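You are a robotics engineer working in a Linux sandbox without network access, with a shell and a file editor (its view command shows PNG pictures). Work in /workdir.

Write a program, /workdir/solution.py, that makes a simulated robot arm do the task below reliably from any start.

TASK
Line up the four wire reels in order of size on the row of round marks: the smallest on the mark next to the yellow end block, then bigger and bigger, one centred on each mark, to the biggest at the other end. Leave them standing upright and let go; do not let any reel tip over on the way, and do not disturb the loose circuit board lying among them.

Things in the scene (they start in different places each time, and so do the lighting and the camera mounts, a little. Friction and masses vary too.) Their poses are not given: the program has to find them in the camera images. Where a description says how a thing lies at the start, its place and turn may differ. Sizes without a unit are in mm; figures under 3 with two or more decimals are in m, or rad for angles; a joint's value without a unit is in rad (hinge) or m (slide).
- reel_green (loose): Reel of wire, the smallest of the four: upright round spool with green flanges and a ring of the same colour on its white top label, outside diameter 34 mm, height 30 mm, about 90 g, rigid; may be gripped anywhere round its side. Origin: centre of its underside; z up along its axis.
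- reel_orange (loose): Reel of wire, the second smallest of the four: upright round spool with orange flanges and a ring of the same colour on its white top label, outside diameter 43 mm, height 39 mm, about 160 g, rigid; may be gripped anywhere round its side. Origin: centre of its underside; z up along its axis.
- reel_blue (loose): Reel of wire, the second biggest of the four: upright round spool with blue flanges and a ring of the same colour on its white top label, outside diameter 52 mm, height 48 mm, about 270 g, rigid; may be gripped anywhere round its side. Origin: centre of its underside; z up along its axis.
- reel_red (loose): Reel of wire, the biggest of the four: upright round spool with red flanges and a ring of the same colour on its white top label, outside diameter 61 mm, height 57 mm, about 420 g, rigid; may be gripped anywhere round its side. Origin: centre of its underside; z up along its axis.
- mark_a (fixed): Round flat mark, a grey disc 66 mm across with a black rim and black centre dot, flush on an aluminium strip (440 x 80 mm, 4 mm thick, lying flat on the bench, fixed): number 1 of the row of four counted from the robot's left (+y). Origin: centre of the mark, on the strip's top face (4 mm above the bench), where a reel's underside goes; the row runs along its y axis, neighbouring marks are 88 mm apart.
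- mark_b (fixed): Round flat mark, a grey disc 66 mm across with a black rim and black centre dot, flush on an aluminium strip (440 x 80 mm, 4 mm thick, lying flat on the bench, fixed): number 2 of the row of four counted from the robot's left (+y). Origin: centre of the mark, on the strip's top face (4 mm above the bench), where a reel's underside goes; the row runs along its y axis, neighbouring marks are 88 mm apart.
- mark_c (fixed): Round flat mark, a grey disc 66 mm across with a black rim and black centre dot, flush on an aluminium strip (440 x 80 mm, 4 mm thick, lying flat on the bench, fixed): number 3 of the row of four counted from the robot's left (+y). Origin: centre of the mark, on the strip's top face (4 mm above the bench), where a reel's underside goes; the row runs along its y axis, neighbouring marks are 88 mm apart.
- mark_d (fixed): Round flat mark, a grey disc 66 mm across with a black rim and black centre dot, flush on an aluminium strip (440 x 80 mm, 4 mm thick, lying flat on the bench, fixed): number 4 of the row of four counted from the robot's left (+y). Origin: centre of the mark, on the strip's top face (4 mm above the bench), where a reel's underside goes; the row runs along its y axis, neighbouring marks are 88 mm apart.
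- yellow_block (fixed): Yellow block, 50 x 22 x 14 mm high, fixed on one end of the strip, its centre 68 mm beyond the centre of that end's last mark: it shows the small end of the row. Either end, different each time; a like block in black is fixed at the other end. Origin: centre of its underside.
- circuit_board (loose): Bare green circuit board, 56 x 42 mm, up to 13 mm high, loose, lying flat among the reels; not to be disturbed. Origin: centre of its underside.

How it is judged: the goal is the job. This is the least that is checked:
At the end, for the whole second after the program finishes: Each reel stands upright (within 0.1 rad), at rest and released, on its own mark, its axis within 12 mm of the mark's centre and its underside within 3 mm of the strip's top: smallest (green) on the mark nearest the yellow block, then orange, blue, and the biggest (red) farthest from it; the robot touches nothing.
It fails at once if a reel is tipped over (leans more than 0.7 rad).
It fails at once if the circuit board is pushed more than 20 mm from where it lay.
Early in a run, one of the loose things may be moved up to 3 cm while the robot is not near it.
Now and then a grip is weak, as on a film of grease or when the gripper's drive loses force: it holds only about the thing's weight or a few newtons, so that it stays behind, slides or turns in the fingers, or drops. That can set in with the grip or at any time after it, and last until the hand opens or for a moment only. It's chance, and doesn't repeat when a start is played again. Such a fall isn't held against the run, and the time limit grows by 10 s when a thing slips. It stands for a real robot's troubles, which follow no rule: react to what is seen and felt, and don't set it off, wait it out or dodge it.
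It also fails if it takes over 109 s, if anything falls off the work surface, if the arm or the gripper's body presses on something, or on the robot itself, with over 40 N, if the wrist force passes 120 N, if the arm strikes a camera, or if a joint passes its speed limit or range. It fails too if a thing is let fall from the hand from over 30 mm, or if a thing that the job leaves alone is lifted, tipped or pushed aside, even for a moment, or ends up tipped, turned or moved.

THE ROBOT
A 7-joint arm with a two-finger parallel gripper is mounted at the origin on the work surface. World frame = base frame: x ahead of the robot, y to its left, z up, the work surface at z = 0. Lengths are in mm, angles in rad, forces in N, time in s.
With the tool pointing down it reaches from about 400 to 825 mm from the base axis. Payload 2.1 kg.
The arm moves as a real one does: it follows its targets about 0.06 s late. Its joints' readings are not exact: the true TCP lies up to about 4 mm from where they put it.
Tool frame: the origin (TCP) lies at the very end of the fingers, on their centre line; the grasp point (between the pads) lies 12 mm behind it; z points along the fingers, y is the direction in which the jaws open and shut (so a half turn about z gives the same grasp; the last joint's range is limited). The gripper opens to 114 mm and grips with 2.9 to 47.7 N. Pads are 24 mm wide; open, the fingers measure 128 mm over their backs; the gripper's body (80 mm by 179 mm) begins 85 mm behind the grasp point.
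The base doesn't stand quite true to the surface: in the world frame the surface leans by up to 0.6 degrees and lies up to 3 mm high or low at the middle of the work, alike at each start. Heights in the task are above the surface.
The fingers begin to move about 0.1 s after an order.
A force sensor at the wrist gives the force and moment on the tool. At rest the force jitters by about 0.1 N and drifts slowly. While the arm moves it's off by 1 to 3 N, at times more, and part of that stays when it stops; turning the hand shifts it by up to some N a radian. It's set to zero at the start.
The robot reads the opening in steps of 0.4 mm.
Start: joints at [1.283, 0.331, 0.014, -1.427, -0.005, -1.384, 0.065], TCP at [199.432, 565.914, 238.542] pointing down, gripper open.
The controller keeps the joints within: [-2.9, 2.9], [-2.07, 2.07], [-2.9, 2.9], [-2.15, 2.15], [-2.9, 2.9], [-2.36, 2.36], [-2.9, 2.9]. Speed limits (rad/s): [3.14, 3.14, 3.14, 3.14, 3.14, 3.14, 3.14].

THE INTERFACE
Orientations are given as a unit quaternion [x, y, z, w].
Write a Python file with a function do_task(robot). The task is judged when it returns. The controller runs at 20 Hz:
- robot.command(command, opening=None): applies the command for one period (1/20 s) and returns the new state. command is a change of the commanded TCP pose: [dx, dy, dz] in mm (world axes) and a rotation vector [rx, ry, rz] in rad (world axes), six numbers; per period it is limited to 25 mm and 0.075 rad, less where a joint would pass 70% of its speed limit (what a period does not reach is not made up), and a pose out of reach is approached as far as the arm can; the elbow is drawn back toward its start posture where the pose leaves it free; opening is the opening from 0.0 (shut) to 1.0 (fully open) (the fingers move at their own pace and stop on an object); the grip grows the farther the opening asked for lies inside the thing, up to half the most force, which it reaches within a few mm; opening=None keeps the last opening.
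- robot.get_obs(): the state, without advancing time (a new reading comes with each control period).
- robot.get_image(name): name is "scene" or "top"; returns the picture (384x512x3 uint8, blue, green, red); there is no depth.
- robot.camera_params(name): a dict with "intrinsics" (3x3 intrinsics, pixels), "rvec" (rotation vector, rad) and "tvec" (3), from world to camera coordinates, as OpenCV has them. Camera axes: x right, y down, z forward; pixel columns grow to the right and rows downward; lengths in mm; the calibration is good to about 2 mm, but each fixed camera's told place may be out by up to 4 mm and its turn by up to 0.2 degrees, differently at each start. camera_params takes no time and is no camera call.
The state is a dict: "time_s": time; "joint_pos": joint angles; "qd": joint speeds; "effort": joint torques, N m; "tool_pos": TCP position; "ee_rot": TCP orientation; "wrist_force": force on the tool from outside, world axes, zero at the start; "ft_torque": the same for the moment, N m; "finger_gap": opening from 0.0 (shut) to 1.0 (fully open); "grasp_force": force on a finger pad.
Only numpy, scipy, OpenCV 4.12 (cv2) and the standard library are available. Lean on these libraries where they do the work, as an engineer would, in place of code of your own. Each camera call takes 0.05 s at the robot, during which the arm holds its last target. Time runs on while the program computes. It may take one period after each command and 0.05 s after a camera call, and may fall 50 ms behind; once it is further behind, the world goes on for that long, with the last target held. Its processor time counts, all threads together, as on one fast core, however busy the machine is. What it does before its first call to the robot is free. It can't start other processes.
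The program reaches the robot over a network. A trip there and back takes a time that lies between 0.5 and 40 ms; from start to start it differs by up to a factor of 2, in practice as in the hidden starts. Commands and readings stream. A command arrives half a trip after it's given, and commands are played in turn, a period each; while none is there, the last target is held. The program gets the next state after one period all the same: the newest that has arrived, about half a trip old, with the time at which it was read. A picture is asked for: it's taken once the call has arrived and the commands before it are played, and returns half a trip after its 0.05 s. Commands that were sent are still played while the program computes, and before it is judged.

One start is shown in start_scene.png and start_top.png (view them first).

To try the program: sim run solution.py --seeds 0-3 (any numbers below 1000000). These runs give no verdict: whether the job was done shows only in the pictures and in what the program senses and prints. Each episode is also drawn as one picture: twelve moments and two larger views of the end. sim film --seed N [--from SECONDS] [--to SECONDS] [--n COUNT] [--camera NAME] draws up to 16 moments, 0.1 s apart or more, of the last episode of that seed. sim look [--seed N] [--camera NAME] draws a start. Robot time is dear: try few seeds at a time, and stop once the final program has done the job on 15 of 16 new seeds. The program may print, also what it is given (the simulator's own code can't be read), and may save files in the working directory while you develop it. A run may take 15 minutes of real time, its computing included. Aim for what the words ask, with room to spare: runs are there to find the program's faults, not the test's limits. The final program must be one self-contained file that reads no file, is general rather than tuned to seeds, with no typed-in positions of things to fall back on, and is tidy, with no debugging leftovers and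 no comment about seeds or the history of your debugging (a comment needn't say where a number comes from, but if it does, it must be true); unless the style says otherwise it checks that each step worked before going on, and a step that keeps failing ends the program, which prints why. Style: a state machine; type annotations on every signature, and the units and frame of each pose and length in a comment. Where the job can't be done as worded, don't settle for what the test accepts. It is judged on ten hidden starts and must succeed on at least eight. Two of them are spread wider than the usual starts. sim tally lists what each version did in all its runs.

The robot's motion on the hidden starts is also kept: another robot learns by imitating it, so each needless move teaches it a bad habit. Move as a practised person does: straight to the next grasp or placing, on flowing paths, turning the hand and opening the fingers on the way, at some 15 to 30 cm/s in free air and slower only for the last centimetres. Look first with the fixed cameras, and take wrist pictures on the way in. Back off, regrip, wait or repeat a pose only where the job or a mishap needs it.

View /workdir/start_scene.png

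View /workdir/start_top.png

```bash
cd /workdir; ls -la; sim --help; sim run --help; sim look --help; sim film --help; python3 -V; nproc
```

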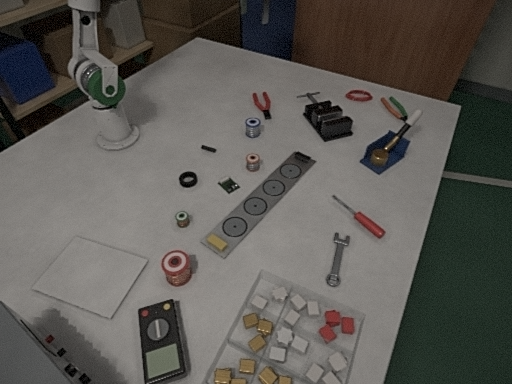

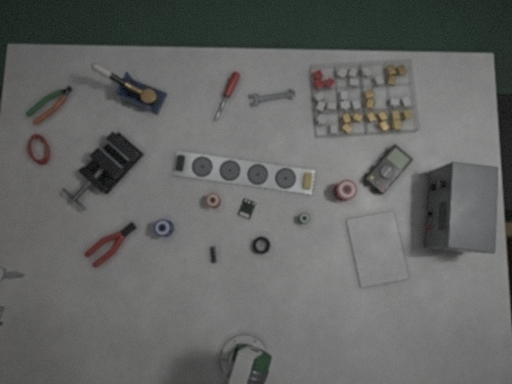

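```text
total 544
drwxr-xr-x  3 agent agent   4096 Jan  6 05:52 .
drwxr-xr-x 23 root  root    4096 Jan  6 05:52 ..
drwxr-xr-x  2 agent agent   4096 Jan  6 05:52 pics
-rw-r--r--  1 agent agent 296176 Jan  1  1970 start_scene.png
-rw-r--r--  1 agent agent 244191 Jan  1  1970 start_top.png
usage: sim [-h] {run,look,film,tally} ...

positional arguments:
  {run,look,film,tally}

options:
  -h, --help            show this help message and exit
usage: sim run [-h] [--seeds SEEDS] [--film] program

positional arguments:
  program

options:
  -h, --help     show this help message and exit
  --seeds SEEDS
  --film
usage: sim look [-h] [--seed SEED] [--camera CAMERA]

options:
  -h, --help       show this help message and exit
  --seed SEED
  --camera CAMERA
usage: sim film [-h] [--seed SEED] [--from START] [--to STOP] [--n N]
                [--camera CAMERA]

options:
  -h, --help       show this help message and exit
  --seed SEED
  --from START
  --to STOP
  --n N
  --camera CAMERA
Python 3.13.15
4
```

```bash
cd /workdir; mkdir -p dev; cat > dev/cap.py <<'E'
import pickle, time, os, numpy as np
def do_task(robot):
    d={'obs':robot.get_obs()}
    for n in ('scene','top'):
        d[n]=[robot.get_image(n) for _ in range(3)]; d[n+'_p']=robot.camera_params(n)
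    print(d['obs'], d['scene_p'], d['top_p'], robot.get_obs()['time_s'])
    pickle.dump(d,open('/workdir/dev/cap_%d.pkl'%time.time_ns(),'wb'))
E
sim run dev/cap.py --seeds 0-1; ls dev pics; sim look --seed 2; sim tally
```

```text
seed 0: ran (1.83 s)
  peaks (forces smoothed over 0.04 s; joint_speed as a share of its limit): {'wrist_N': 0.06, 'joint_speed': 0.0}
  printed:
    {'time_s': 0.0, 'joint_pos': array([ 1.2816675 ,  0.33475592,  0.01729889, -1.42730265, -0.00458525,
           -1.3825799 ,  0.06593035]), 'qd': array([-0.00229468, -0.00019299, -0.0015336 ,  0.00092932,  0.00038621,
            0.00096968,  0.00075017]), 'effort': array([ 4.08241851e-02, -1.90497037e+01, -7.51182512e-01,  1.25496262e+01,
           -5.52485776e-01,  8.74534104e-03,  4.45548737e-02]), 'tool_pos': array([198.68000185, 566.86549853, 235.89670699]), 'ee_rot': array([ 8.15920726e-01,  5.78161548e-01, -1.53522909e-03,  4.86428822e-04]), 'wrist_force': array([0., 0., 0.]), 'ft_torque': array([-0.00386454, -0.00249973, -0.00581288]), 'grasp_force': 0.0, 'finger_gap': 0.9986964946274441} {'intrinsics': array([[328.92913609,   0.        , 252.18535173],
           [  0.        , 328.92913609, 188.35372425],
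           [  0.        ,   0.        ,   1.        ]]), 'rvec': array([ 2.32910885,  0.62101645, -0.24726582]), 'tvec': array([-440.17713134, -164.15826762, 1126.11721698])} {'intrinsics': array([[395.1382855 ,   0.        , 249.52933161],
           [  0.        , 395.1382855 , 188.34566002],
           [  0.        ,   0.        ,   1.        ]]), 'rvec': array([ 2.13823646, -2.14907097,  0.18252422]), 'tvec': array([  -9.32319601,  517.11944337, 1139.58182717])} 0.5167
seed 1: ran (1.84 s)
  peaks (forces smoothed over 0.04 s; joint_speed as a share of its limit): {'wrist_N': 0.06, 'joint_speed': 0.0}
  printed:
    {'time_s': 0.0, 'joint_pos': array([ 1.28167111,  0.33475922,  0.01729387, -1.42730624, -0.00458423,
           -1.38257037,  0.06592323]), 'qd': array([-0.00216129,  0.00014577,  0.00020675,  0.00171845,  0.00050071,
            0.00027727,  0.0010115 ]), 'effort': array([  0.04731083, -19.0014369 ,  -0.7279789 ,  12.60708248,
            -0.50949032,   0.02728318,   0.04379915]), 'tool_pos': array([198.68066643, 566.86678912, 235.893252  ]), 'ee_rot': array([ 8.15919053e-01,  5.78163913e-01, -1.53403065e-03,  4.85827732e-04]), 'wrist_force': array([0., 0., 0.]), 'ft_torque': array([ 0.00573621, -0.01312418,  0.00388292]), 'grasp_force': 0.0, 'finger_gap': 0.9986964946274441} {'intrinsics': array([[328.92913609,   0.        , 252.18535173],
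           [  0.        , 328.92913609, 188.35372425],
           [  0.        ,   0.        ,   1.        ]]), 'rvec': array([ 2.28463285,  0.59527027, -0.24599143]), 'tvec': array([-447.2852761 , -147.26607601, 1115.65207907])} {'intrinsics': array([[395.1382855 ,   0.        , 249.52933161],
           [  0.        , 395.1382855 , 188.34566002],
           [  0.        ,   0.        ,   1.        ]]), 'rvec': array([ 2.11661537, -2.15831037,  0.18703295]), 'tvec': array([  10.68247838,  515.17295223, 1160.17181823])} 0.525
2 run
dev:
cap.py
cap_1799214792888759581.pkl
cap_1799214793032297884.pkl

pics:
picture: /workdir/pics/look_1.png
version 1, dev/cap.py: 2 runs, on seeds 0-1; peak wrist force 0 N, highest fall 0 mm, largest shift of a thing to be left alone 0 mm
The program as it stands hasn't run.
```

```bash
cd /workdir; for s in 3 4 5 6 7 8; do sim look --seed $s --camera top; done; python3 -c "
import cv2,glob,pickle,numpy as np
for f in sorted(glob.glob('pics/*')): print(f,cv2.imread(f).shape)
for i,f in enumerate(sorted(glob.glob('dev/cap_*'))):
    d=pickle.load(open(f,'rb'))
    for n in ('scene','top'):
        cv2.imwrite(f'dev/{n}{i}.png',cv2.resize(d[n][0],None,fx=3,fy=3,interpolation=cv2.INTER_CUBIC))
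        p=d[n+'_p'];R=cv2.Rodrigues(p['rvec'])[0];print(n,-R.T@p['tvec'],R[2], (d[n][0].astype(float)-d[n][1]).std())
"
```

View /workdir/pics/look_1.png

View /workdir/dev/top0.png

View /workdir/dev/scene0.png

```text
picture: /workdir/pics/look_2.png
picture: /workdir/pics/look_3.png
picture: /workdir/pics/look_4.png
picture: /workdir/pics/look_5.png
picture: /workdir/pics/look_6.png
picture: /workdir/pics/look_7.png
pics/look_1.png (384, 512, 3)
pics/look_2.png (384, 512, 3)
pics/look_3.png (384, 512, 3)
pics/look_4.png (384, 512, 3)
pics/look_5.png (384, 512, 3)
pics/look_6.png (384, 512, 3)
pics/look_7.png (384, 512, 3)
scene [ 826.8507966  -568.22675478  678.13501031] [-0.34569501  0.623882   -0.70090385] 4.668931522096749
top [ 315.20244255   11.51117925 1229.64663495] [ 0.16627547 -0.00904101 -0.98603789] 2.9744346752527253
scene [ 824.89984644 -545.91044025  714.39895349] [-0.34062023  0.58684902 -0.73456523] 4.690935865176688
top [ 330.24905753    1.49573685 1207.09548267] [ 0.15821017 -0.01137558 -0.98733993] 2.828623025276207
```

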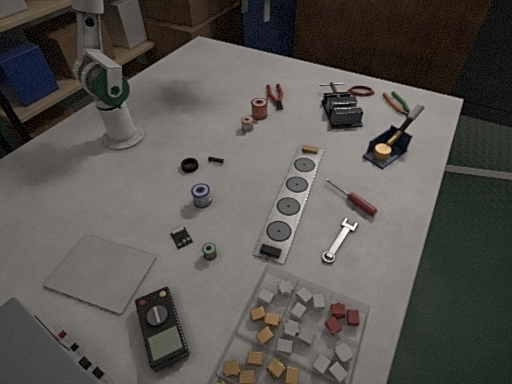

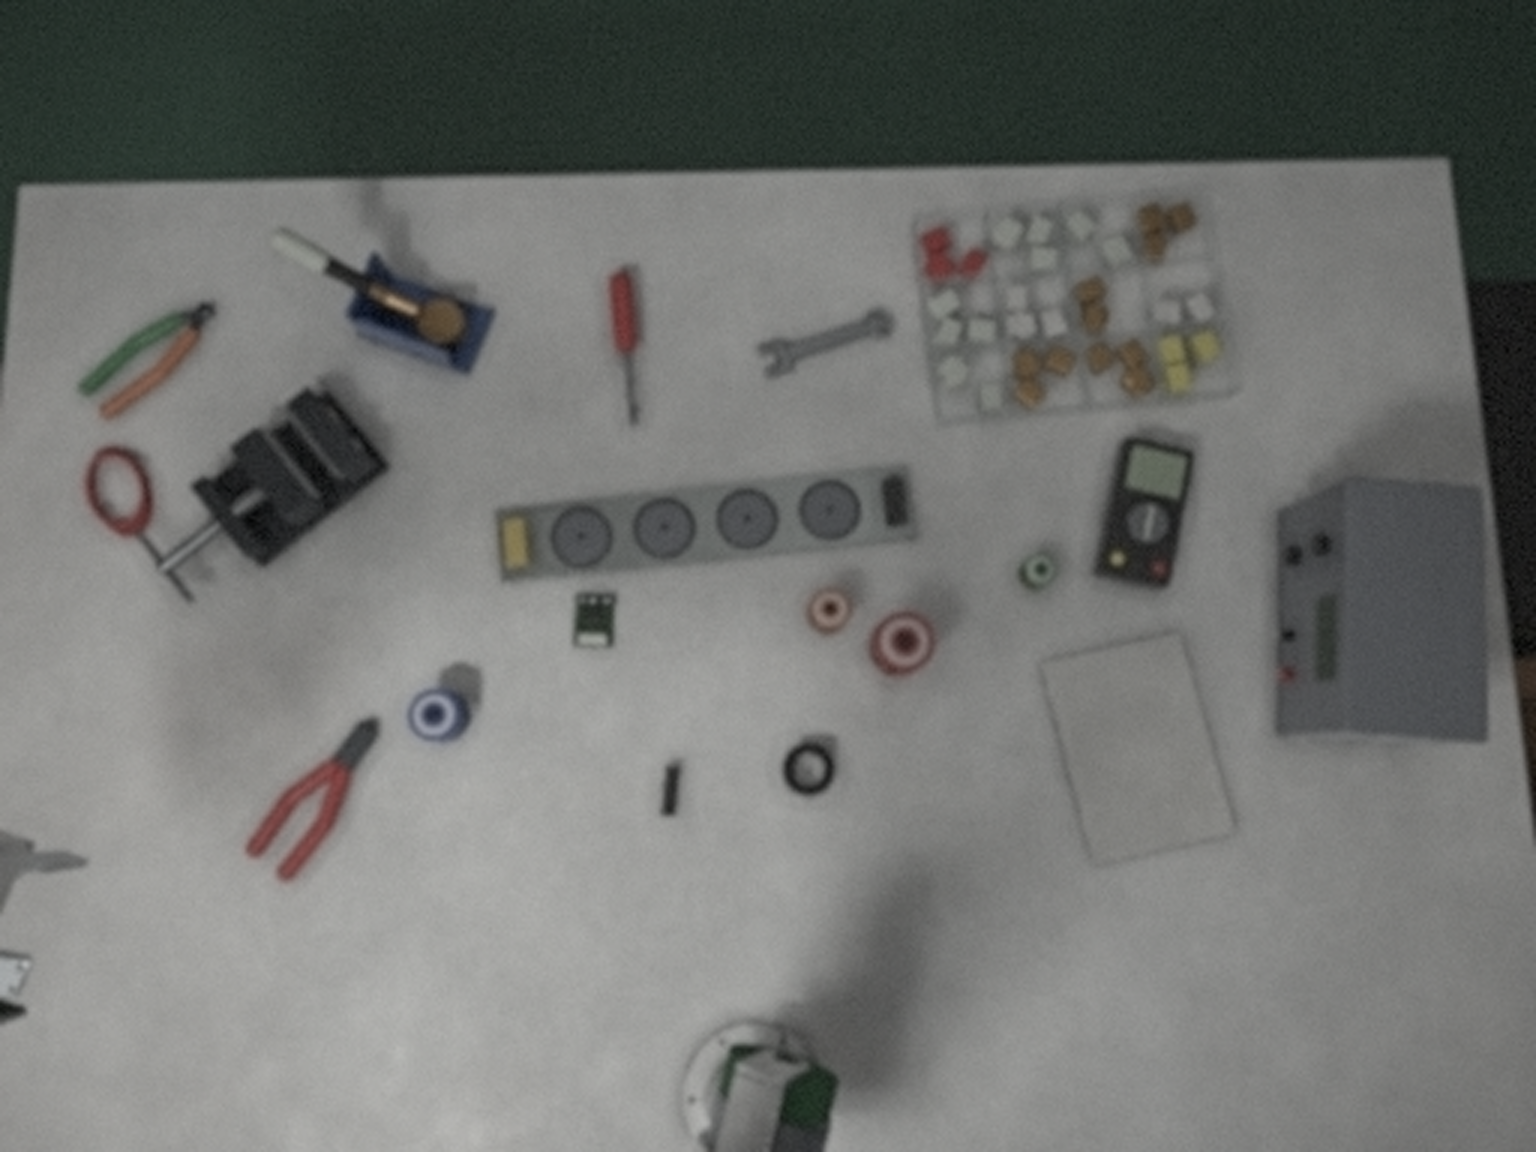

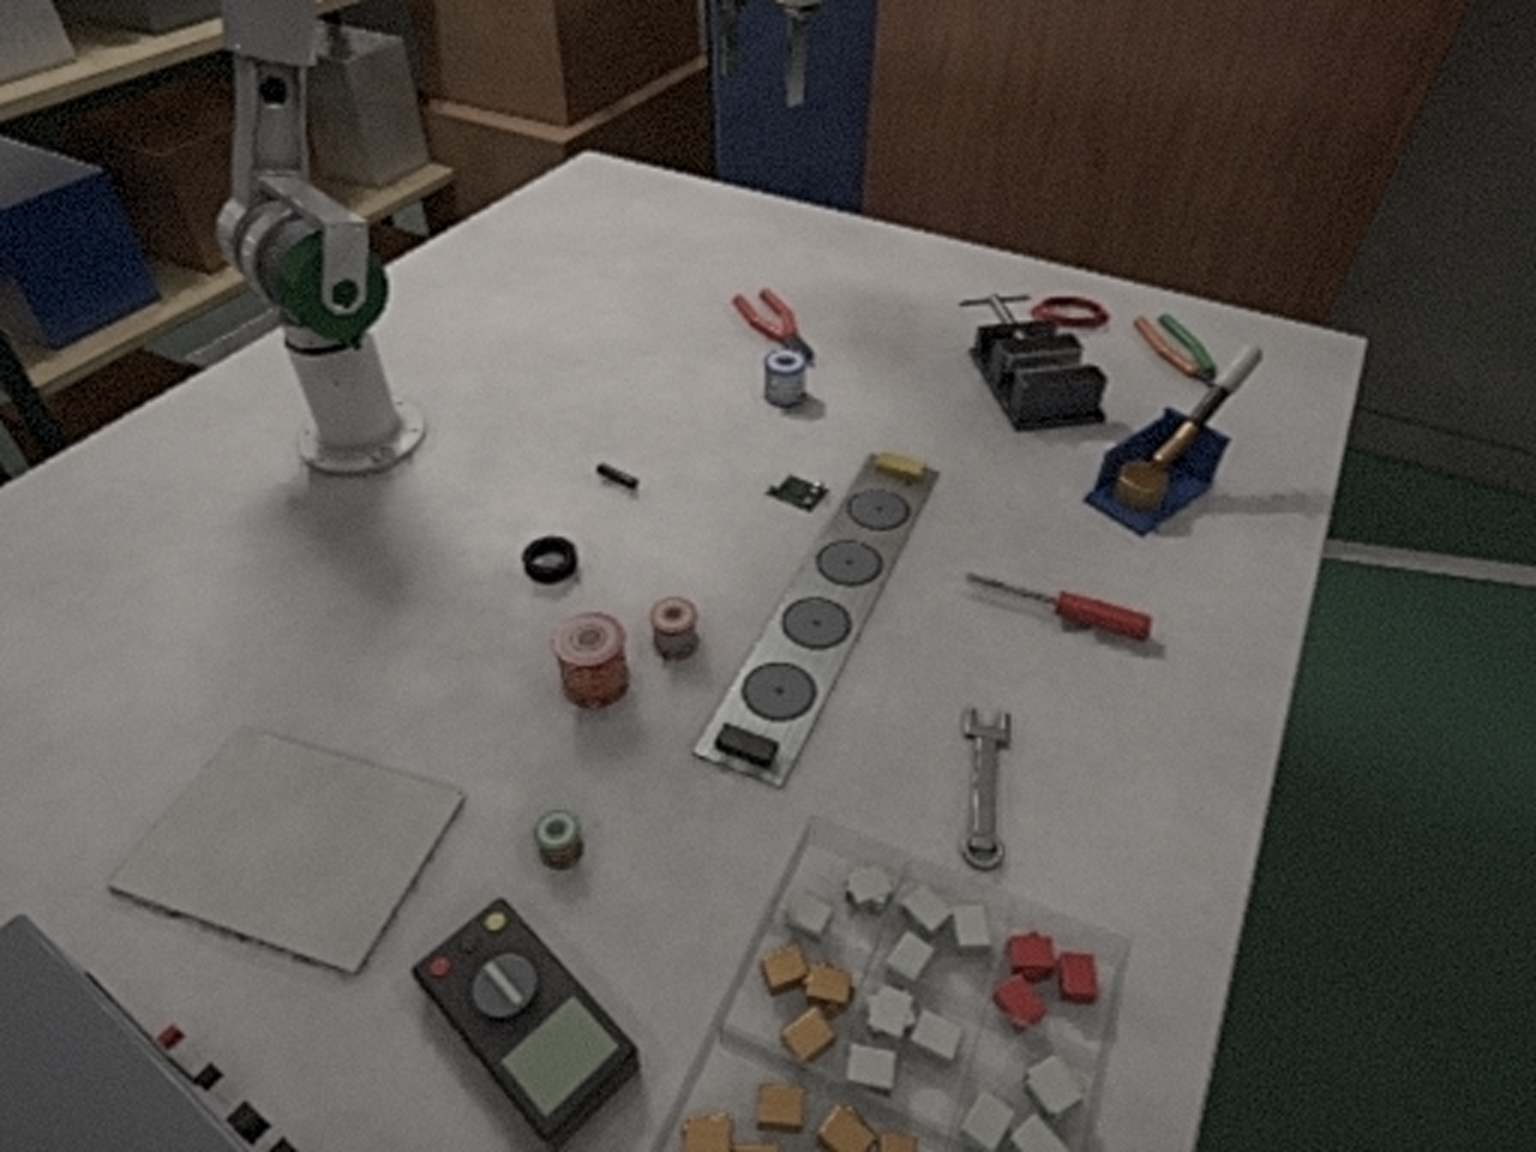

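```bash
cd /workdir; python3 -c "
import cv2,glob,numpy as np
ims=[cv2.resize(cv2.imread(f'pics/look_{i}.png')[90:330,60:460],None,fx=2,fy=2,interpolation=cv2.INTER_CUBIC) for i in range(2,8)]
cv2.imwrite('dev/m.png',np.vstack([np.hstack(ims[i:i+2]) for i in (0,2,4)]))"
sed -i 's/range(3)/range(2)/; s/^    print.*//' dev/cap.py; sim run dev/cap.py --seeds 2-13 | grep seed
```

View /workdir/dev/m.png

```text
seed 2: ran (1.66 s)
seed 3: ran (1.66 s)
seed 4: ran (1.66 s)
seed 5: ran (1.63 s)
seed 6: ran (1.66 s)
seed 7: ran (1.66 s)
seed 8: ran (1.66 s)
seed 9: ran (1.61 s)
seed 10: ran (1.66 s)
seed 11: ran (1.62 s)
seed 12: ran (1.61 s)
seed 13: ran (1.66 s)
```

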